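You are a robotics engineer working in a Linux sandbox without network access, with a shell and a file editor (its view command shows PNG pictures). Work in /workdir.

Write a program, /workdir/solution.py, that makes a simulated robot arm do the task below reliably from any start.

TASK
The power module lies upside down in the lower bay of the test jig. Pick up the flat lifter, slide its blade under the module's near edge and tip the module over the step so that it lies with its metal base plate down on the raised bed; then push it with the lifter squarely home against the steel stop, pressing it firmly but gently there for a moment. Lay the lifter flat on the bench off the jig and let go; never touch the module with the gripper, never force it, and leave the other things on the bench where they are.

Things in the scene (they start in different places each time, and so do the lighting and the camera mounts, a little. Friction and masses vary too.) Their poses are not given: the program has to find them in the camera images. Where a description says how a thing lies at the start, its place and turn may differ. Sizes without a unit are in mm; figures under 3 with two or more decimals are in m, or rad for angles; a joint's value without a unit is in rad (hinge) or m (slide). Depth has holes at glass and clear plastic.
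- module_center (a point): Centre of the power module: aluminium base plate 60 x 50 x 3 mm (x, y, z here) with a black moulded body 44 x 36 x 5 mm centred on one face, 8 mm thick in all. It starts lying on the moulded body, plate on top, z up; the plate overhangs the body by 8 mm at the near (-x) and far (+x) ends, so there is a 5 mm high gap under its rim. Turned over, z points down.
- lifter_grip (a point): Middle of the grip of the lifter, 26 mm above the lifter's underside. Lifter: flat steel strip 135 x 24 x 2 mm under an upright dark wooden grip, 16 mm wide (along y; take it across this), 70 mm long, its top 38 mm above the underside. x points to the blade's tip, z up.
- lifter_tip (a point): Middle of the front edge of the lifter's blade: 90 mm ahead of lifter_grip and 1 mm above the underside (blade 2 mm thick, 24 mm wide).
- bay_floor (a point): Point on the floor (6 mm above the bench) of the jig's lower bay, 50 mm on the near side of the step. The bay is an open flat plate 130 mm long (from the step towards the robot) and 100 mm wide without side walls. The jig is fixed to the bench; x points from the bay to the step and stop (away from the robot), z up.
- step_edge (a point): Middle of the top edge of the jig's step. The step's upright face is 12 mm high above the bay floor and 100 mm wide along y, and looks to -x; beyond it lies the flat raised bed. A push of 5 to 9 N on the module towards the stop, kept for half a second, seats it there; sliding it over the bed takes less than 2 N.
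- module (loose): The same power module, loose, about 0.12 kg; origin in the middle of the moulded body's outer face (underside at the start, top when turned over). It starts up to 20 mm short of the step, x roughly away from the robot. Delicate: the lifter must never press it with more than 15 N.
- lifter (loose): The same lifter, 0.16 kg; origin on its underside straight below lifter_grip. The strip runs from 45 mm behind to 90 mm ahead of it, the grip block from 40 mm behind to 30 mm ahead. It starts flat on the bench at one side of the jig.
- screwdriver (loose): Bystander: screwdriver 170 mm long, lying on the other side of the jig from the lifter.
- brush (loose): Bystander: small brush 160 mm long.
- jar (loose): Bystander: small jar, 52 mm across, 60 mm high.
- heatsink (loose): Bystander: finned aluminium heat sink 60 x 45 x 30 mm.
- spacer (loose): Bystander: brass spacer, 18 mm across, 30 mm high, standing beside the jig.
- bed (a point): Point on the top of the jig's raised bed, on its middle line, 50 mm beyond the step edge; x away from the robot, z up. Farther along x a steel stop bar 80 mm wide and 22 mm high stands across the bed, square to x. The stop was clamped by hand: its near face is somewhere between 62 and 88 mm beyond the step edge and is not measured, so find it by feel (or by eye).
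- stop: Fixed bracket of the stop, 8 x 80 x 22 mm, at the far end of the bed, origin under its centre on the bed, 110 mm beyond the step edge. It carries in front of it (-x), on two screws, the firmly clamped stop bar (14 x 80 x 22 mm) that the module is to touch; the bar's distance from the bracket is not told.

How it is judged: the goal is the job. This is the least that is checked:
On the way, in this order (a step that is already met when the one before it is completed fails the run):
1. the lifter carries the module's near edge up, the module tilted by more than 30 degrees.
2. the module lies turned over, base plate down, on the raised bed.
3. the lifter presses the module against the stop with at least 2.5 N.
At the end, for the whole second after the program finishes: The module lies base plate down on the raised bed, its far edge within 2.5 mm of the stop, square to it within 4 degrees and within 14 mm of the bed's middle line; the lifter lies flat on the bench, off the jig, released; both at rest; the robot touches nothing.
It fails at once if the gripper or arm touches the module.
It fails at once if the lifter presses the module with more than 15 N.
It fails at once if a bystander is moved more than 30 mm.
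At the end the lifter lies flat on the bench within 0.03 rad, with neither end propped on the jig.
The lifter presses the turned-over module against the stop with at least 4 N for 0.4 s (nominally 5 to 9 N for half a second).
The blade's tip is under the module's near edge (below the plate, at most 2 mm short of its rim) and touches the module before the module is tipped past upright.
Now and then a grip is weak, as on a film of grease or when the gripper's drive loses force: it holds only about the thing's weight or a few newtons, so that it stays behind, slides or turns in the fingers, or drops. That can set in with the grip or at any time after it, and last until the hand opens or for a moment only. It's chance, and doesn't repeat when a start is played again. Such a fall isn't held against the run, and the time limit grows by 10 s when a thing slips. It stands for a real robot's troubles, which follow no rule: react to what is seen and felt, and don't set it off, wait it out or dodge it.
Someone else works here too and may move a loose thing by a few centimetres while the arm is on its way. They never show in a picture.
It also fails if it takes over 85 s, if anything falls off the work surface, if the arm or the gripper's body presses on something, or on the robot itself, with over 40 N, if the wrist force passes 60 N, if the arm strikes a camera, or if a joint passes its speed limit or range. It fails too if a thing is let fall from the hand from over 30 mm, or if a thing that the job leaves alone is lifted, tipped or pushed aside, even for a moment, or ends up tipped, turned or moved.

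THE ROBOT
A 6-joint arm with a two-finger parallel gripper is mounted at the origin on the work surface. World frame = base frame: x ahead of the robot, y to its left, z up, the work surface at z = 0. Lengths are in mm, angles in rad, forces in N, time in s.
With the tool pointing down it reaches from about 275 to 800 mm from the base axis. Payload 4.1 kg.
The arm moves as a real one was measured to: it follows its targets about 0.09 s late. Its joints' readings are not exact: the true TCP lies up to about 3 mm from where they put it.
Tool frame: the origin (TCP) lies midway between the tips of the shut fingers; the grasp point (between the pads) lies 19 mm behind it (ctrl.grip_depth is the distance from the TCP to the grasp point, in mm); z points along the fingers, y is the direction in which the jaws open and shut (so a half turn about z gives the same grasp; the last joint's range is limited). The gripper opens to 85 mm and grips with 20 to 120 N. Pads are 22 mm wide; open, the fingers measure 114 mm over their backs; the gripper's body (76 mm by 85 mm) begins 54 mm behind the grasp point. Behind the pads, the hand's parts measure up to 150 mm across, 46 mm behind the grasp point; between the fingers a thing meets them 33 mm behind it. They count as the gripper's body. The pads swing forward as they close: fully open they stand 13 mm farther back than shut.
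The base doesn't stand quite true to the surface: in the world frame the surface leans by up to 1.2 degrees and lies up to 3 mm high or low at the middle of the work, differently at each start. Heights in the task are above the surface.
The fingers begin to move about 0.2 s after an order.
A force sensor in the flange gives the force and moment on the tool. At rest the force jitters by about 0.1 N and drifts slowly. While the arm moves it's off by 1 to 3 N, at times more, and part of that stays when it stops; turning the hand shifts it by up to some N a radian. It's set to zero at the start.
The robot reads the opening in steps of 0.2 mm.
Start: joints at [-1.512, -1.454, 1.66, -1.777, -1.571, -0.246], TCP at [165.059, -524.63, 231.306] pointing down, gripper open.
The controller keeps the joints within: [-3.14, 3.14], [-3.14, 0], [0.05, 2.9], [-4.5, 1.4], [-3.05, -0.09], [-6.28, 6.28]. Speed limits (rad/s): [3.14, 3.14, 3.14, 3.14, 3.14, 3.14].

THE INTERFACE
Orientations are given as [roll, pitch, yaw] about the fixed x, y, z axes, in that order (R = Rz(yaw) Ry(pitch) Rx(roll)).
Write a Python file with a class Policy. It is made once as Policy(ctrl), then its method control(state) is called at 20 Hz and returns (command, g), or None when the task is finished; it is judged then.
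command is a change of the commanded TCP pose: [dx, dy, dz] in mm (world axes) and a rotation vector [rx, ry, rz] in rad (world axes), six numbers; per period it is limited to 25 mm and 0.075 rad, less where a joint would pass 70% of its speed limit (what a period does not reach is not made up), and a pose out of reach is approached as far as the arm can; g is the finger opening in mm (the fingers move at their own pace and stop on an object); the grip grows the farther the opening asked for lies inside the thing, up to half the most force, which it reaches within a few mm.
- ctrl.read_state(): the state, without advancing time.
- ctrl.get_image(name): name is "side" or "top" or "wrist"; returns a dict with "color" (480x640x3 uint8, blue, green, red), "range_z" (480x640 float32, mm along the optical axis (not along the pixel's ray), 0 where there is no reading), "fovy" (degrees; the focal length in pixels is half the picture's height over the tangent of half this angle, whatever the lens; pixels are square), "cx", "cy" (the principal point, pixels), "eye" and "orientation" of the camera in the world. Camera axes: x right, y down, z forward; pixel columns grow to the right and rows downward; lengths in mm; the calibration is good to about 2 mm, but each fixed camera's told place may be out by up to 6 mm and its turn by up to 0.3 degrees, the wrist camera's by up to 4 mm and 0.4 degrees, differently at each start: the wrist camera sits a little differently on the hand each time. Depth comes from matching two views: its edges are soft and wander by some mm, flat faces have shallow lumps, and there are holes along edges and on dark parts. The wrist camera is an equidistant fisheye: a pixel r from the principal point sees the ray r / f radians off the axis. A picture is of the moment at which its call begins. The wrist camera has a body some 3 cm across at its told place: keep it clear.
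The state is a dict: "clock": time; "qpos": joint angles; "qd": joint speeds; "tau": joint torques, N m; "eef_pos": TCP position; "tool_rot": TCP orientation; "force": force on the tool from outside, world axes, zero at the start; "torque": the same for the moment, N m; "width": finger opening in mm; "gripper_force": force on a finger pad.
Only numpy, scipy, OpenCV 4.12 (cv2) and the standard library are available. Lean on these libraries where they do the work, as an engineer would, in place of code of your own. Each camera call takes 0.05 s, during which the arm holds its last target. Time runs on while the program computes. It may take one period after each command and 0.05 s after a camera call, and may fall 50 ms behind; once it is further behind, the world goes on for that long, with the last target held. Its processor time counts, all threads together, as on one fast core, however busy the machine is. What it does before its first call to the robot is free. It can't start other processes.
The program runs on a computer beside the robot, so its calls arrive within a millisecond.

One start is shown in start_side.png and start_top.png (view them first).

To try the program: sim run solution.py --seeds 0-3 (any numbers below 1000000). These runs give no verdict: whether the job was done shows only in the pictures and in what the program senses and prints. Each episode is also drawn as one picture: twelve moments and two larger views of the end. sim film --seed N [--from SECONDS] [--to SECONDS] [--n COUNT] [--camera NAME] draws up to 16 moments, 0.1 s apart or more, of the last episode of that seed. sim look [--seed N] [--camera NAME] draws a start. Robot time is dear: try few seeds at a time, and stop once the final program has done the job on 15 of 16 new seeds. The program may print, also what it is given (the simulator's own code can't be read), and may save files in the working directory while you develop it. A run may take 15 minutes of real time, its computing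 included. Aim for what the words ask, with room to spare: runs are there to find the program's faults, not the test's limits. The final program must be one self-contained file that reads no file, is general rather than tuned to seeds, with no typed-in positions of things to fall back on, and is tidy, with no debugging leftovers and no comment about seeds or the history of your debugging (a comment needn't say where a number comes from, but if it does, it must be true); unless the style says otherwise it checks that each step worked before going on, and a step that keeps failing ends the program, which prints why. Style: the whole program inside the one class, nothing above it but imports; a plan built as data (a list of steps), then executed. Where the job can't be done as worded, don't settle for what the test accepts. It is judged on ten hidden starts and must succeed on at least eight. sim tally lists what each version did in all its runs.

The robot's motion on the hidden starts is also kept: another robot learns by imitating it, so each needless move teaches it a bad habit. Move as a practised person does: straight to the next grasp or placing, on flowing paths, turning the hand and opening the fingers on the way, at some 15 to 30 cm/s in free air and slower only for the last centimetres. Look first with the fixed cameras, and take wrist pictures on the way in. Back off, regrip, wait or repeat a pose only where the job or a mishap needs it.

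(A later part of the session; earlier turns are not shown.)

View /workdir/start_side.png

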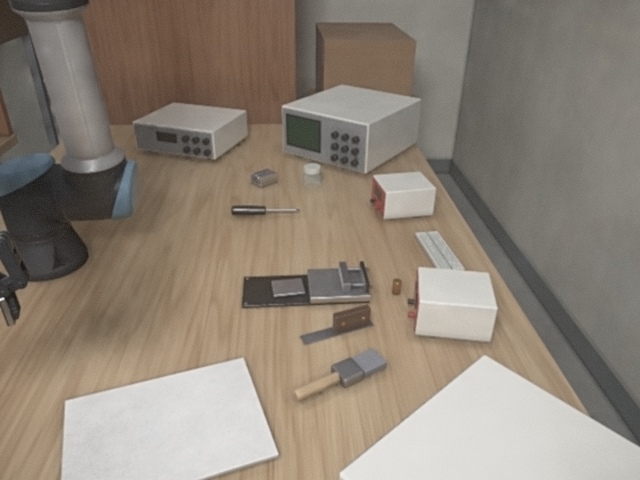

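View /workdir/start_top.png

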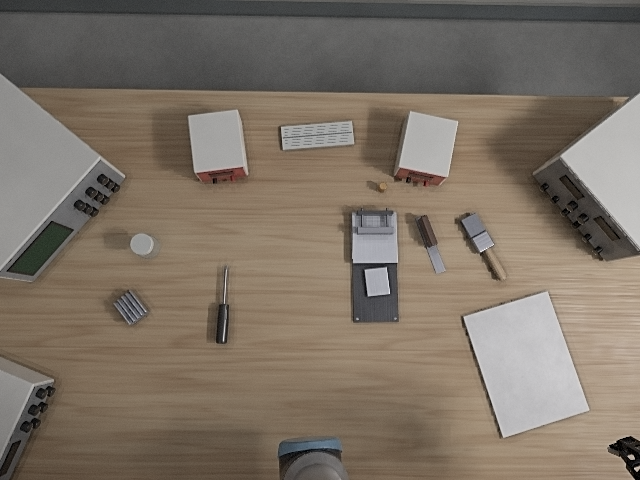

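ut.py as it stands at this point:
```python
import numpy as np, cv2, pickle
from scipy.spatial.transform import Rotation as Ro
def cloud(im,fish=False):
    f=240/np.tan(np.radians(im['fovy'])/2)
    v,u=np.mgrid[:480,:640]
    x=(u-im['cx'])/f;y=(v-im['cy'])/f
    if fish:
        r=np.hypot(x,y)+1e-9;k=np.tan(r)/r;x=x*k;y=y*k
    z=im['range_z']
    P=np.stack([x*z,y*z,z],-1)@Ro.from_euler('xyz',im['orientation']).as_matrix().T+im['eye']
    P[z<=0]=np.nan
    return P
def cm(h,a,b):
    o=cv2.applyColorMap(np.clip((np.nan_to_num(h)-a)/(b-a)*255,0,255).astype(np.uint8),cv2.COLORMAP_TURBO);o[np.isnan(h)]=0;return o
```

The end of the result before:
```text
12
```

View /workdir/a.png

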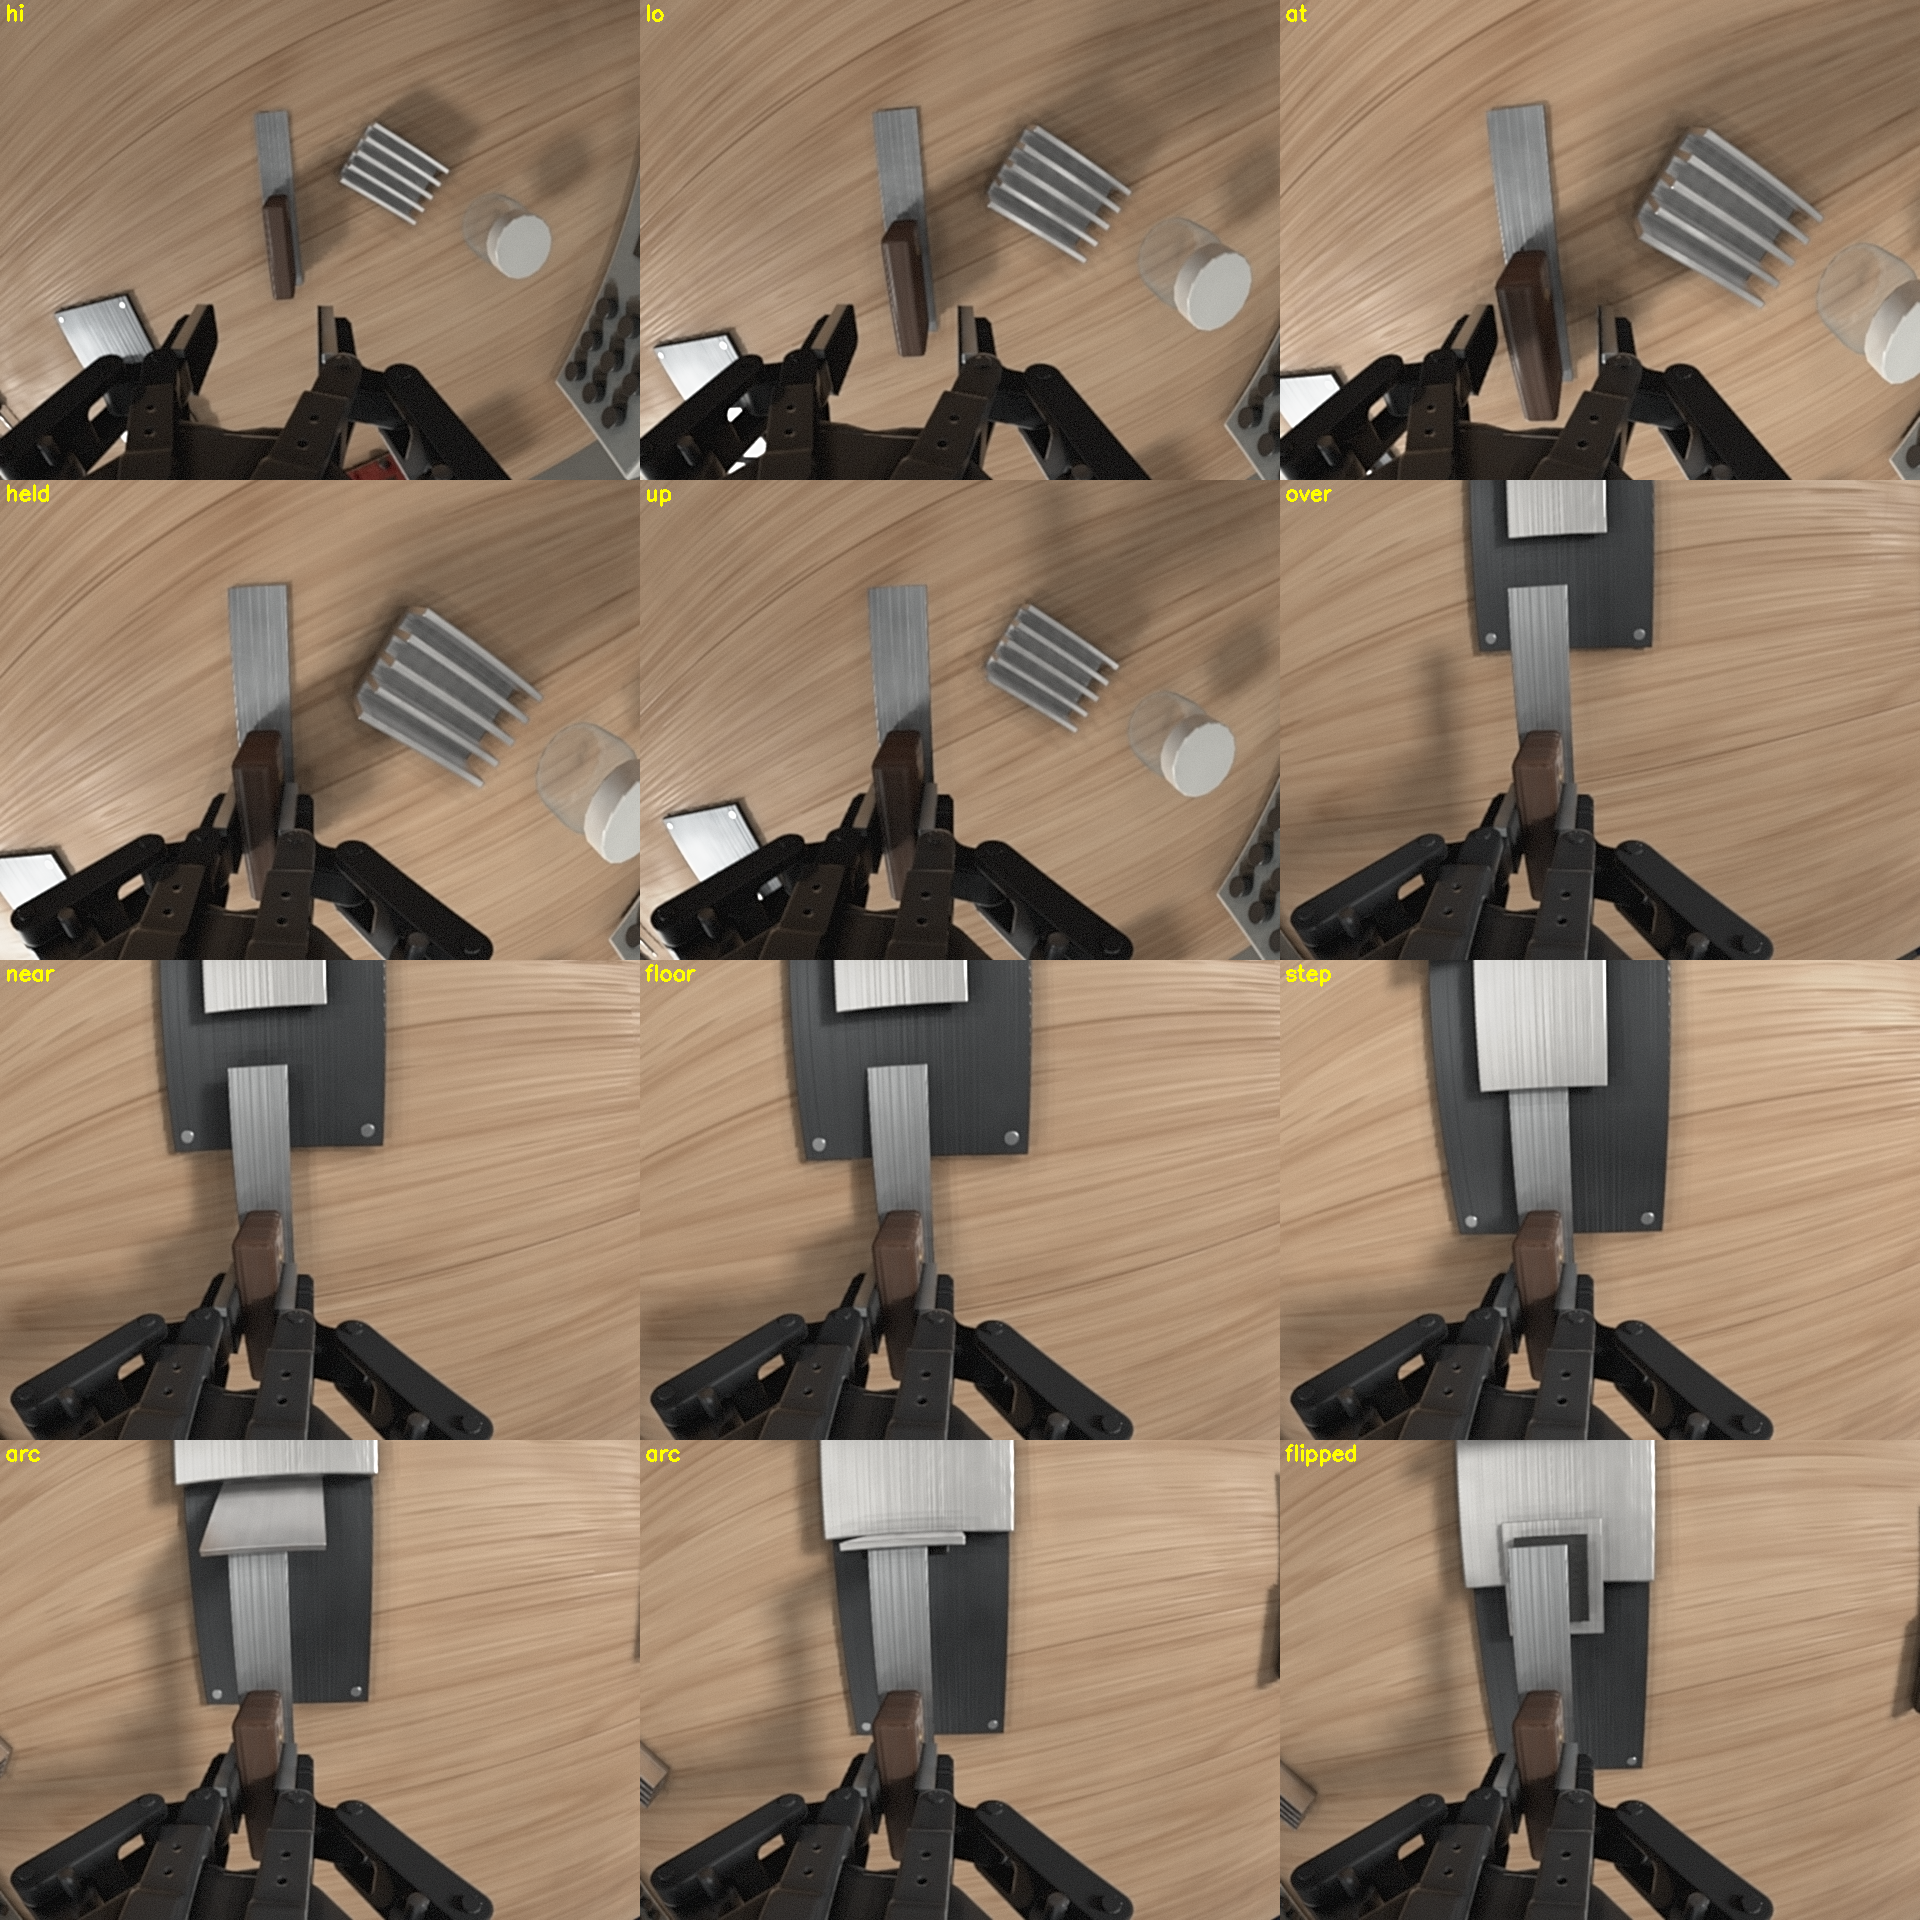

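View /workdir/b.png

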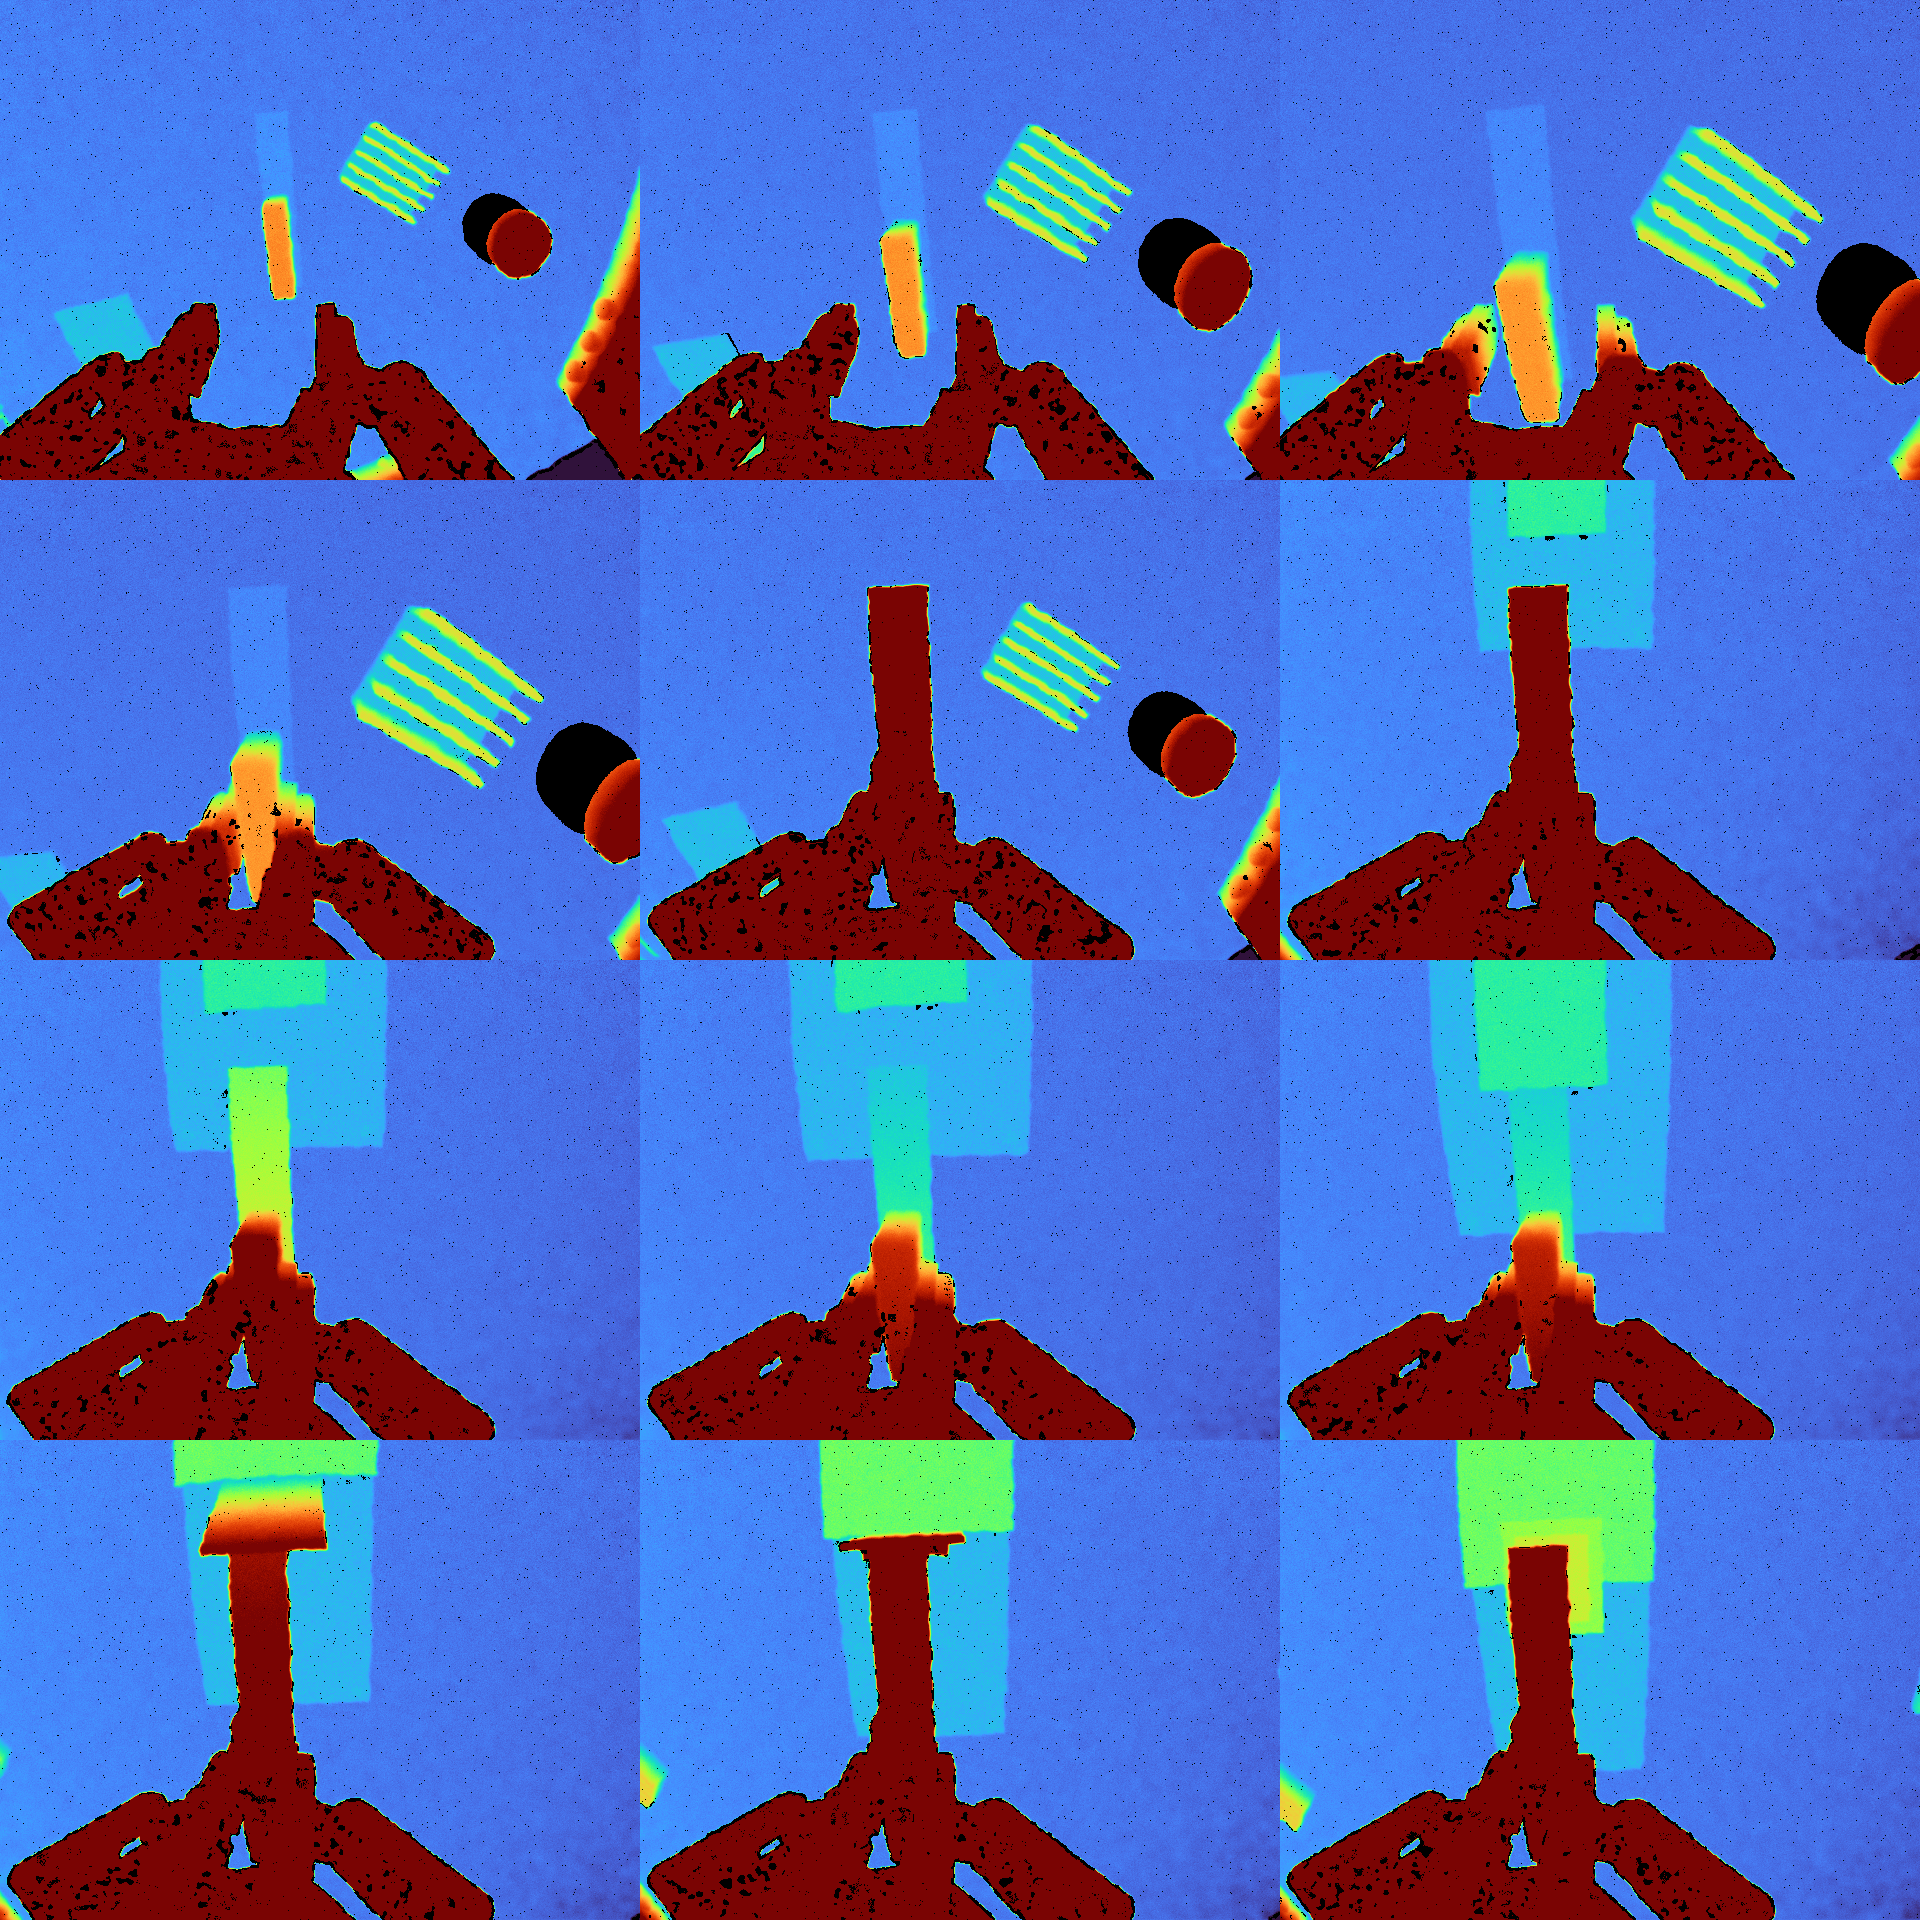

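```bash
cd /workdir; cat >> ut.py <<'E'
def plot(t,rows,tags=None,fn='a.png',W=1800,Hh=230):
    out=[];t=np.array(t)
    for name,Y in rows:
        Y=np.array(Y,float).reshape(len(t),-1);im=np.full((Hh,W,3),255,np.uint8);lo,hi=np.nanmin(Y),np.nanmax(Y)+1e-6
        X=((t-t[0])/(t[-1]-t[0])*(W-60)+55).astype(int);yy=lambda v:(Hh-10-(v-lo)/(hi-lo)*(Hh-20))
        stp=10**np.floor(np.log10((hi-lo)/2.5));stp*=5 if (hi-lo)/stp>14 else 1
        for v in np.arange(np.ceil(lo/stp)*stp,hi,stp):
            cv2.line(im,(50,int(yy(v))),(W,int(yy(v))),(225,)*3);cv2.putText(im,'%.3g'%round(v,6),(0,int(yy(v))+4),0,.4,(0,0,0))
        for s in range(int(t[0])+1,int(t[-1])+1):
            x=int(np.interp(s,t,X));cv2.line(im,(x,0),(x,Hh),(235,)*3);cv2.putText(im,str(s),(x,Hh-2),0,.35,(0,0,0))
        if tags:
            for i in range(1,len(t)):
                if tags[i]!=tags[i-1]:cv2.line(im,(X[i],0),(X[i],Hh),(0,160,220));cv2.putText(im,tags[i][:12],(X[i],24),0,.4,(0,100,160))
        for k in range(Y.shape[1]):cv2.polylines(im,[np.c_[X,yy(Y[:,k])].astype(np.int32)],0,[(0,0,220),(0,160,0),(220,0,0),(0,0,0)][k%4],1,cv2.LINE_AA)
        cv2.putText(im,name,(60,12),0,.5,(0,0,0));im[-1]=0;out.append(im)
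    cv2.imwrite(fn,np.vstack(out))
E
cat > t3.py <<'E'
from ut import *
for fn,o_ in (('log/e463.pkl','a.png'),('log/e541.pkl','b.png')):
    log,ims,(B,o,step,ja,*_)=pickle.load(open(fn,'rb'))
    J=B@Ro.from_euler('z',ja).as_matrix();g=lambda k:np.array([l[1][k] for l in log])
    E=(g('eef_pos')-np.array([l[2] for l in log]))@J
    plot(g('clock'),[('F',g('force')@J),('T',g('torque')@J),('err',np.clip(E,-1.5,1.5)),('w,gf',np.c_[g('width'),g('gripper_force')]),('xz',((g('eef_pos')-B@np.r_[step,0]-o)@J).clip(-200,100)[:,[0,2]])],[l[0] for l in log],o_,Hh=260)
E
python3 t3.py
```

View /workdir/a.png

View /workdir/b.png

```bash
cd /workdir; sim film --seed 0 --from 28.2 --to 29.8 --n 16 --camera wrist;  sim film --seed 1 --from 29.3 --to 30.9 --n 16 --camera wrist
```

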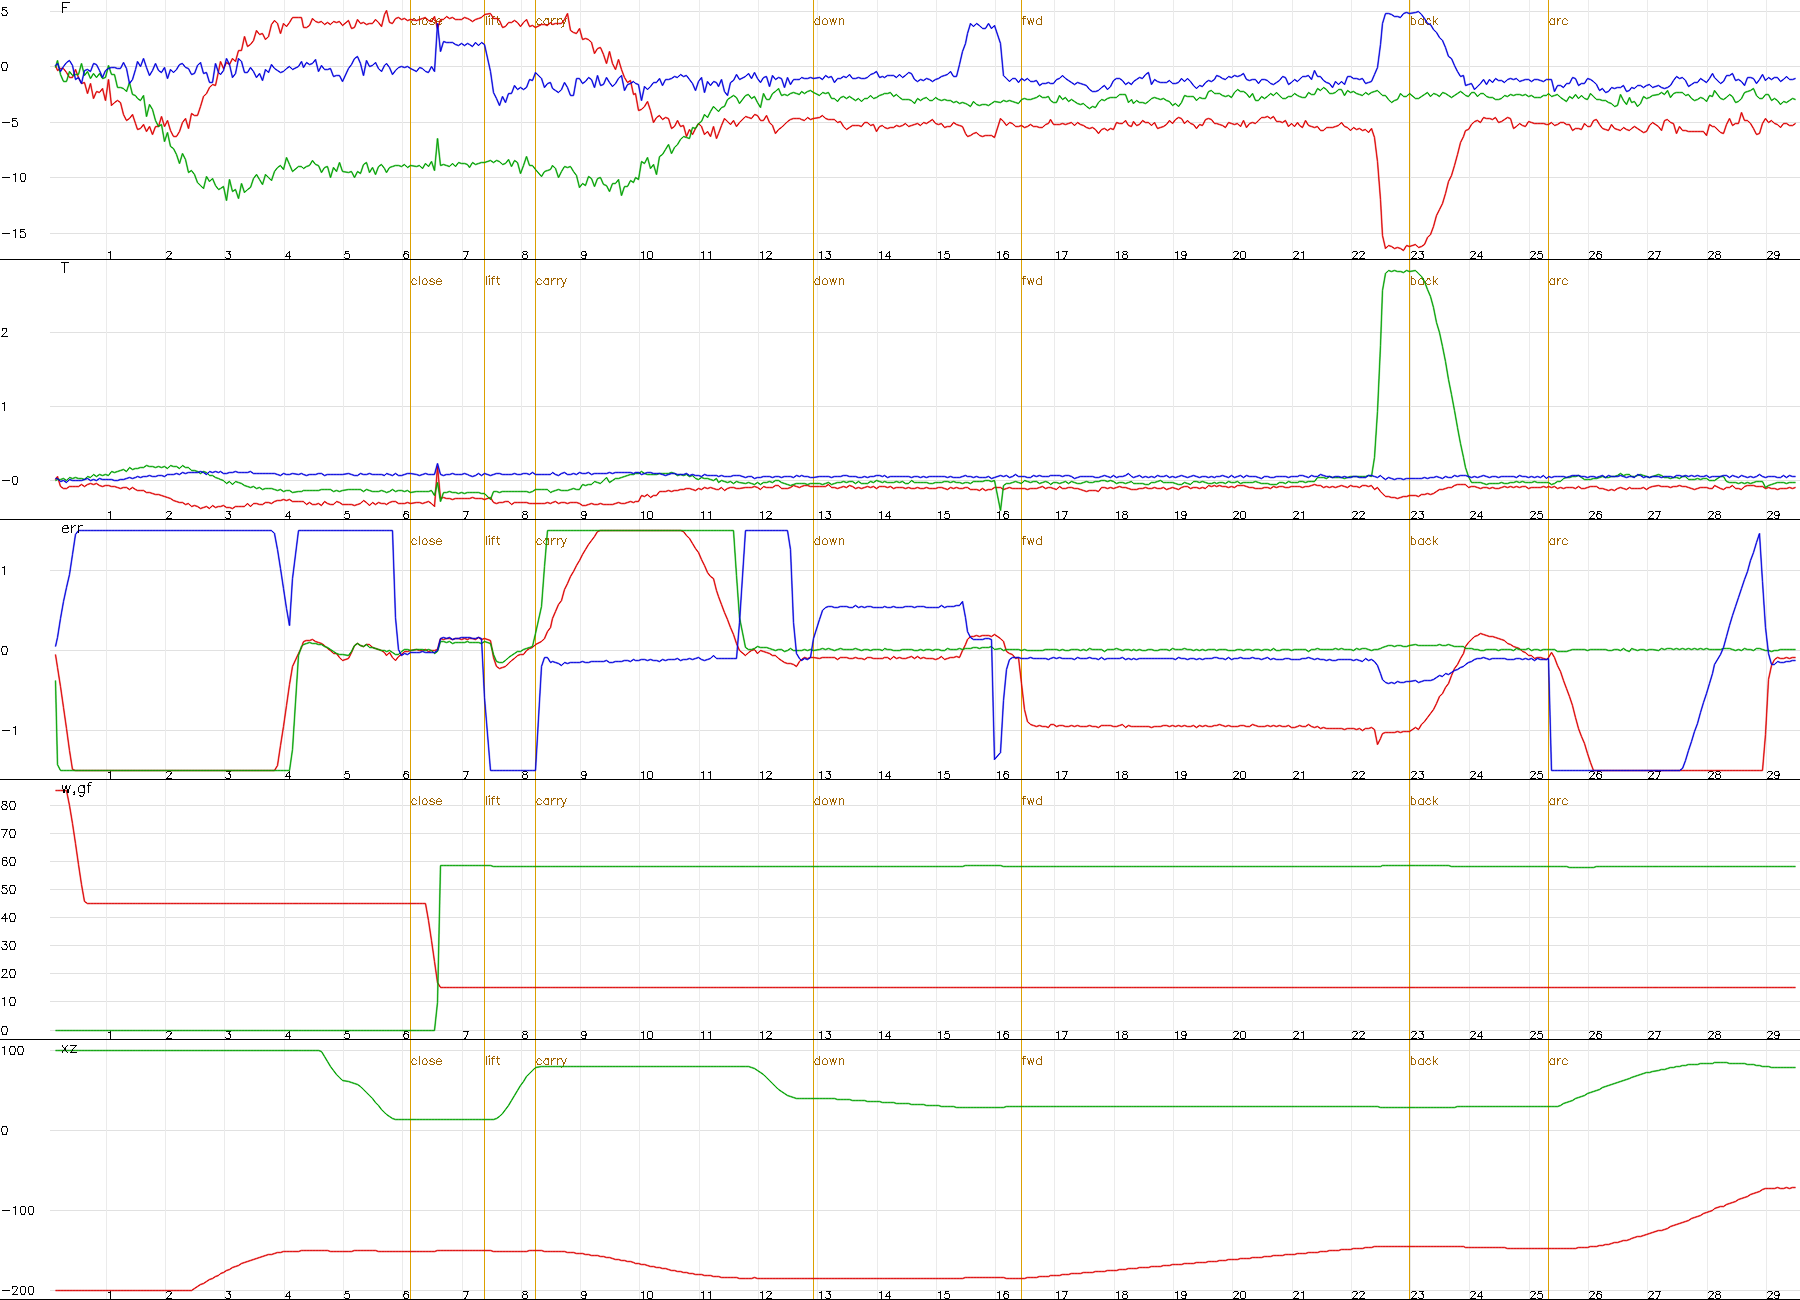

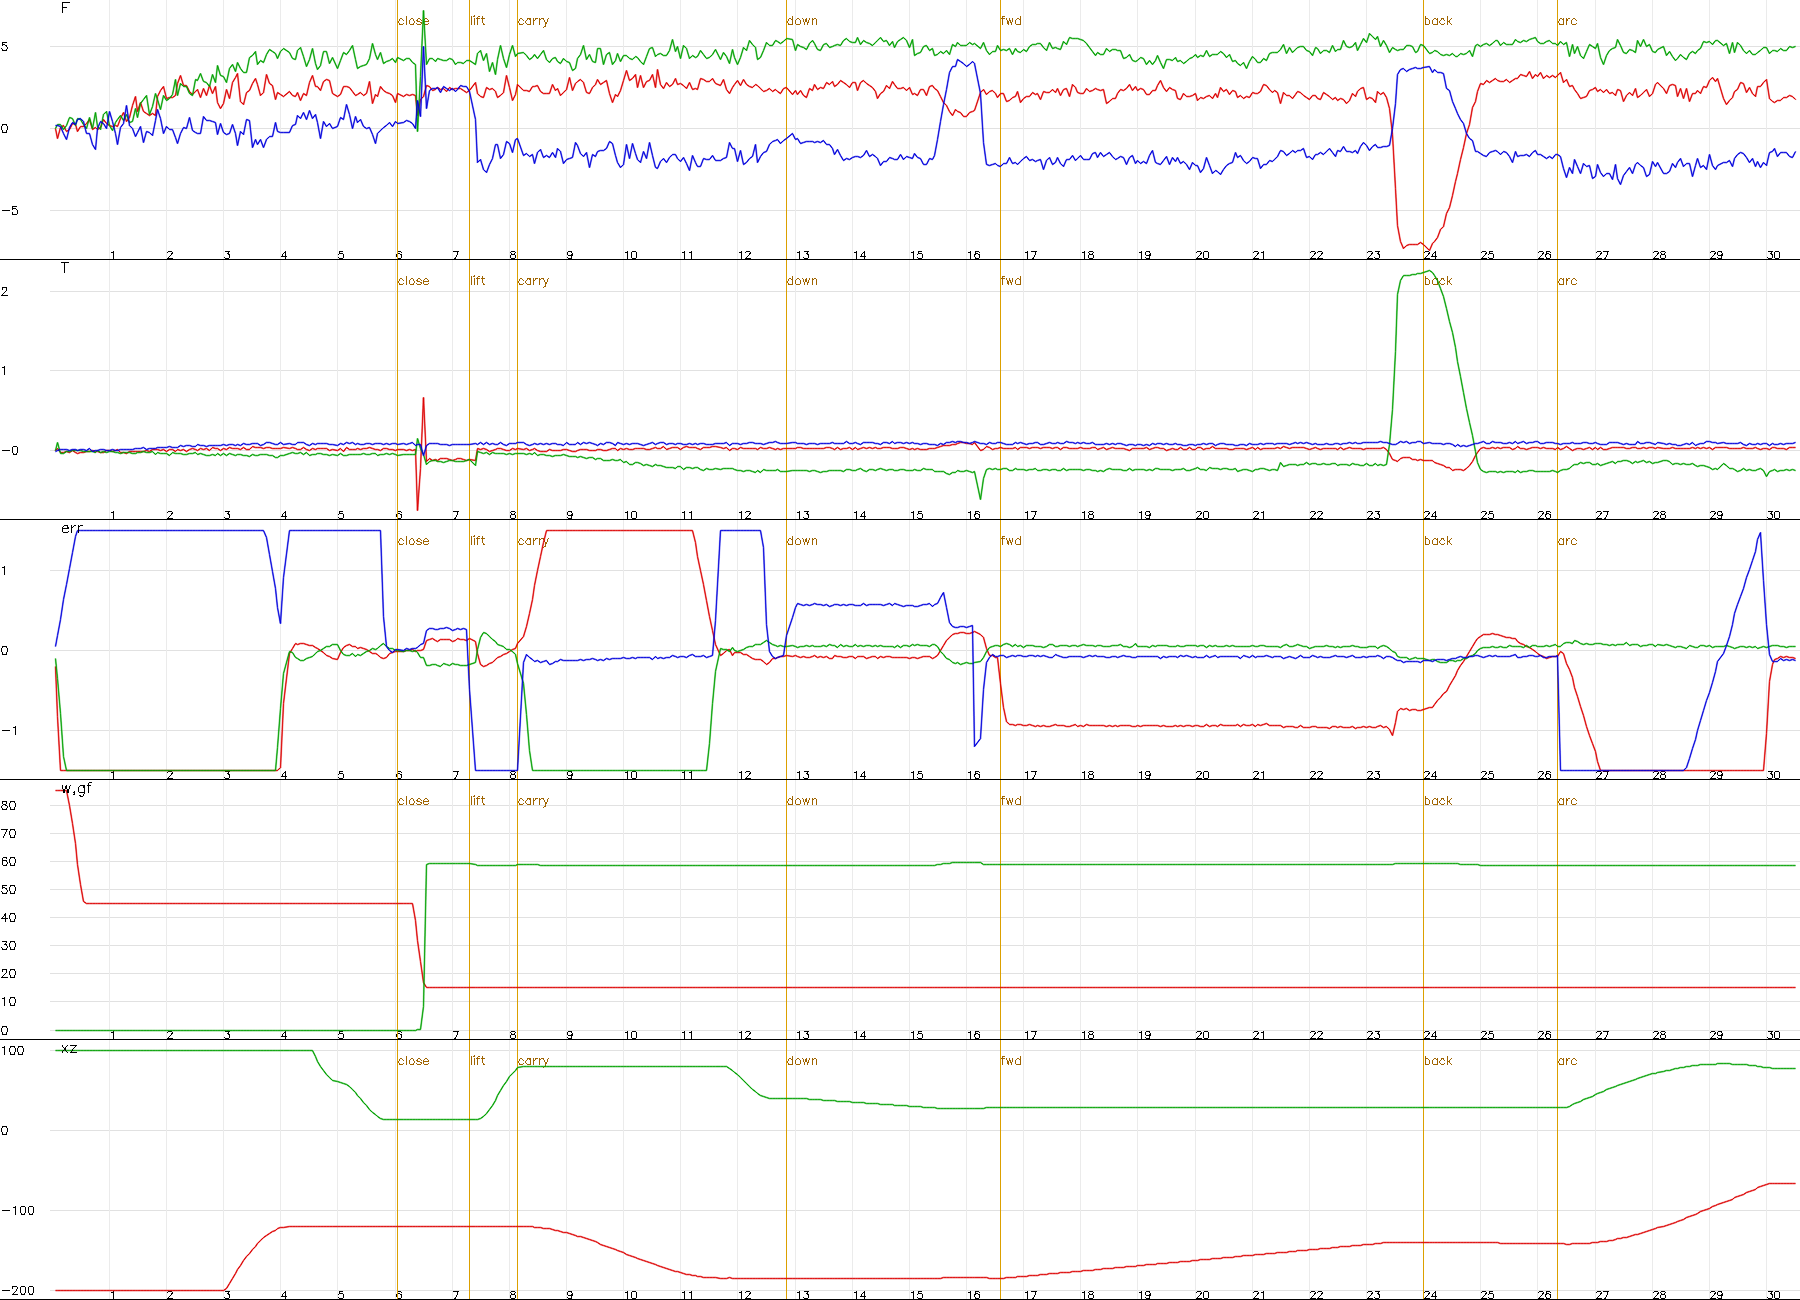

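```text
picture: /workdir/pics/part_0_0.png
picture: /workdir/pics/part_1_1.png
```

View /workdir/pics/part_0_0.png

View /workdir/pics/part_1_1.png

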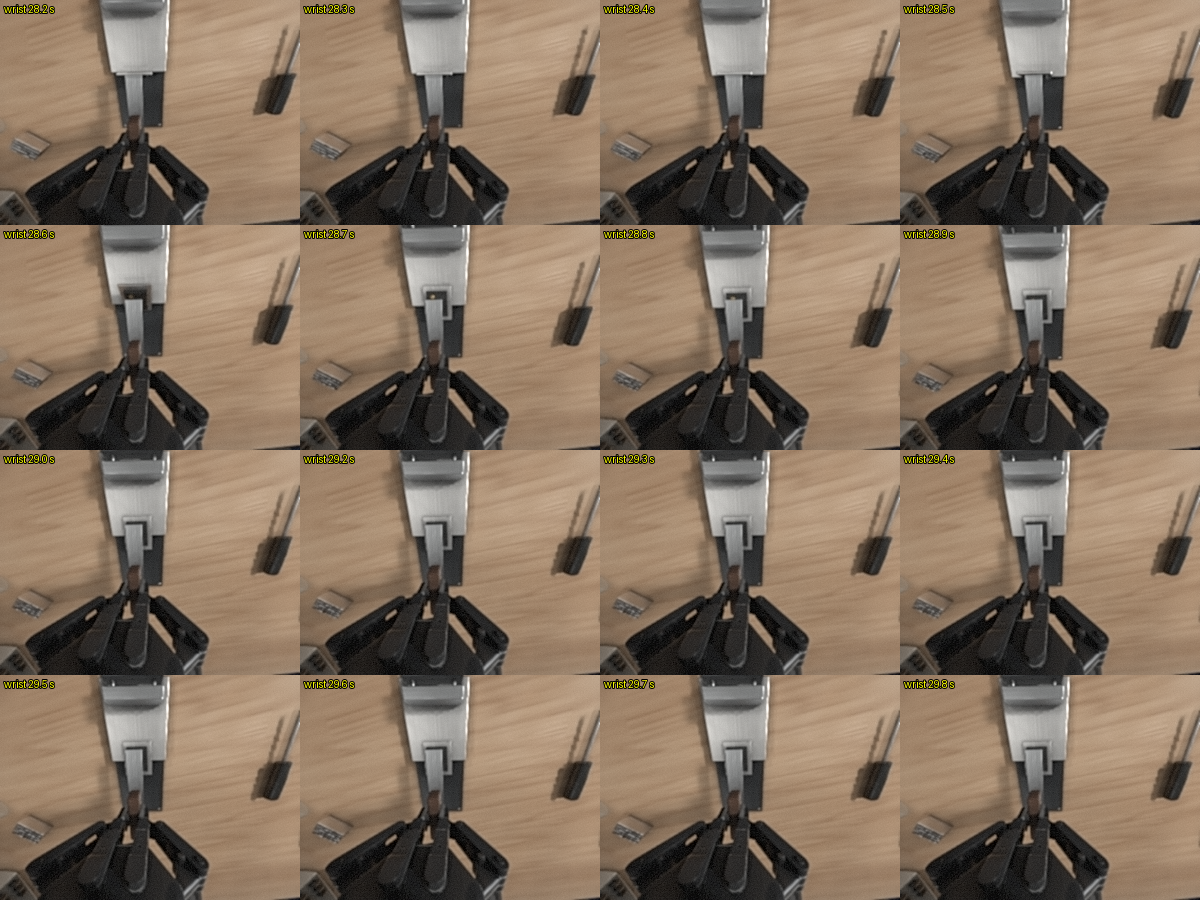

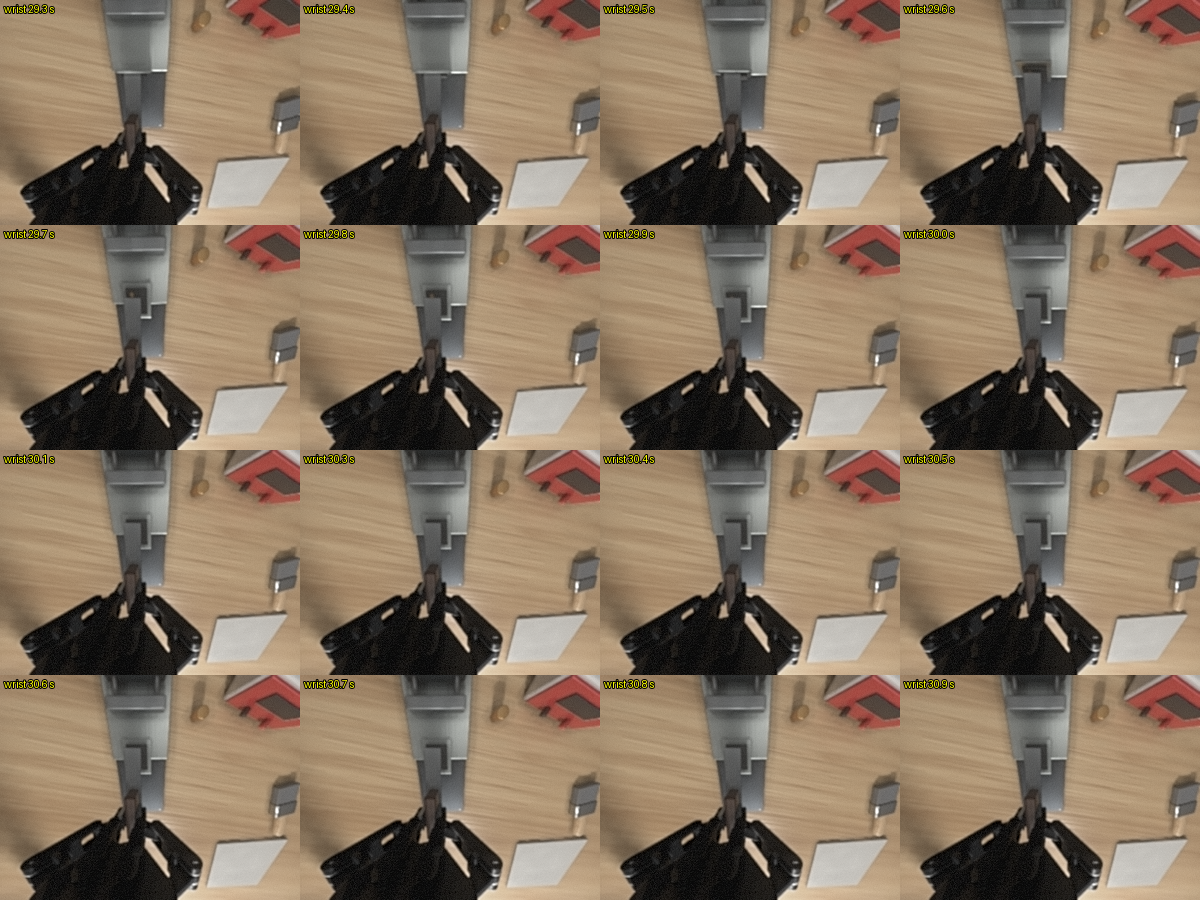

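```bash
cd /workdir; cat > s2.py <<'E'
import numpy as np, itertools
# vectorised 2D penalty model; module frame: a along plate from pivot end (0..60), b from base face (0..8) toward body
def run(mu,v,gap,r,end):
    N=len(mu);m=.12;I=m*(15.5**2+2.2**2);g=9810;k=2e5;c=60;dt=2e-5;cb=3.8
    th=np.full(N,np.radians(70.))
    U=lambda th:np.c_[-np.cos(th),np.sin(th)];V=lambda th:np.c_[-np.sin(th),-np.cos(th)]
    corner=np.c_[-gap,3*np.cos(th)];p=corner+30*U(th)+cb*V(th)
    w=v/r;vel=np.c_[p[:,1],-(p[:,0]+3)]*w[:,None];w=w.copy();tip=corner+r[:,None]*U(th)+3*V(th);ph0=np.arctan2(tip[:,1],-(tip[:,0]+3));rr=np.hypot(tip[:,1],tip[:,0]+3)
    def contact(pt,n,pen,vo,mu):
        d=pt-p;vr=vel+np.c_[d[:,1],-d[:,0]]*w[:,None]-vo;vn=(vr*n).sum(1);t=np.c_[-n[:,1],n[:,0]];vt=(vr*t).sum(1)
        fn=np.where(pen>0,np.maximum(k*pen-c*vn,0),0);f=fn[:,None]*n-(mu*fn*np.tanh(vt/3))[:,None]*t
        return f,d[:,1]*f[:,0]-d[:,0]*f[:,1]
    up=np.tile([0,1.],(N,1));lf=np.tile([-1.,0],(N,1));E=np.tile([0,12.],(N,1))
    for i in range(int(1.6/dt)):
        u,b=U(th),V(th);o=p-30*u-cb*b;F=-m*g*up;T=0
        ph=np.minimum(ph0+v/r*i*dt,end);tip=np.c_[-3-rr*np.cos(ph),rr*np.sin(ph)];vt=np.c_[np.sin(ph),np.cos(ph)]*(v*(ph<end))[:,None]
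        eb=((E-o)*b).sum(1);tb=((tip-o)*b).sum(1);ta=((tip-o)*u).sum(1);far=o+60*u
        for a in ((o,up,-o[:,1],0,mu),(o+3*b,up,-(o+3*b)[:,1],0,mu),(o,lf,o[:,0]*(o[:,1]<11),0,mu),(E,b,eb*(eb<2),0,mu),(far,up,(12-far[:,1])*(far[:,0]>0),0,mu),(tip,-b,(3-tb)*(tb>0)*(ta<60),vt,mu)):
            f,t=contact(*a);F=F+f;T=T+t
        vel+=F/m*dt;w+=T/I*dt;p+=vel*dt;th+=w*dt
    return -o[:,0],np.degrees(th)
C=np.array(list(itertools.product([.1,.15,.2,.3,.45],[30,80,130,180,250],[0.,3],[55.],[np.radians(118)])))
ov,th=run(*C.T)
for gi in (0,1):
    print('gap',gi*3);print(ov[gi::2].reshape(5,5).round(1));print(th[gi::2].reshape(5,5).round())
E
time python3 s2.py
```

```text
gap 0
[[ 89.  105.4  29.7 109.3  97.8]
 [ 28.3  28.9  28.3  28.2  27.6]
 [ 25.8  25.8  25.2  25.3  24.8]
 [ 23.6  23.5  23.4  23.1  22.7]
 [ 23.   23.   22.8  22.5  22. ]]
[[172. 174. 180. 174. 173.]
 [180. 180. 180. 180. 180.]
 [180. 180. 180. 180. 180.]
 [180. 180. 180. 180. 180.]
 [180. 180. 180. 180. 180.]]
gap 3
[[ 75.3 106.1  29.5 107.8  99.3]
 [ 29.5  73.4  29.1  28.6  26. ]
 [ 25.7  25.8  25.5  25.2  24.4]
 [ 23.6  23.4  23.2  22.9  22.5]
 [ 23.   22.9  22.6  22.2  21.4]]
[[171. 174. 180. 174. 173.]
 [180. 171. 180. 180. 180.]
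 [180. 180. 180. 180. 180.]
 [180. 180. 180. 180. 180.]
 [180. 180. 180. 180. 180.]]

real	0m28.195s
user	0m28.432s
sys	0m0.036s
```

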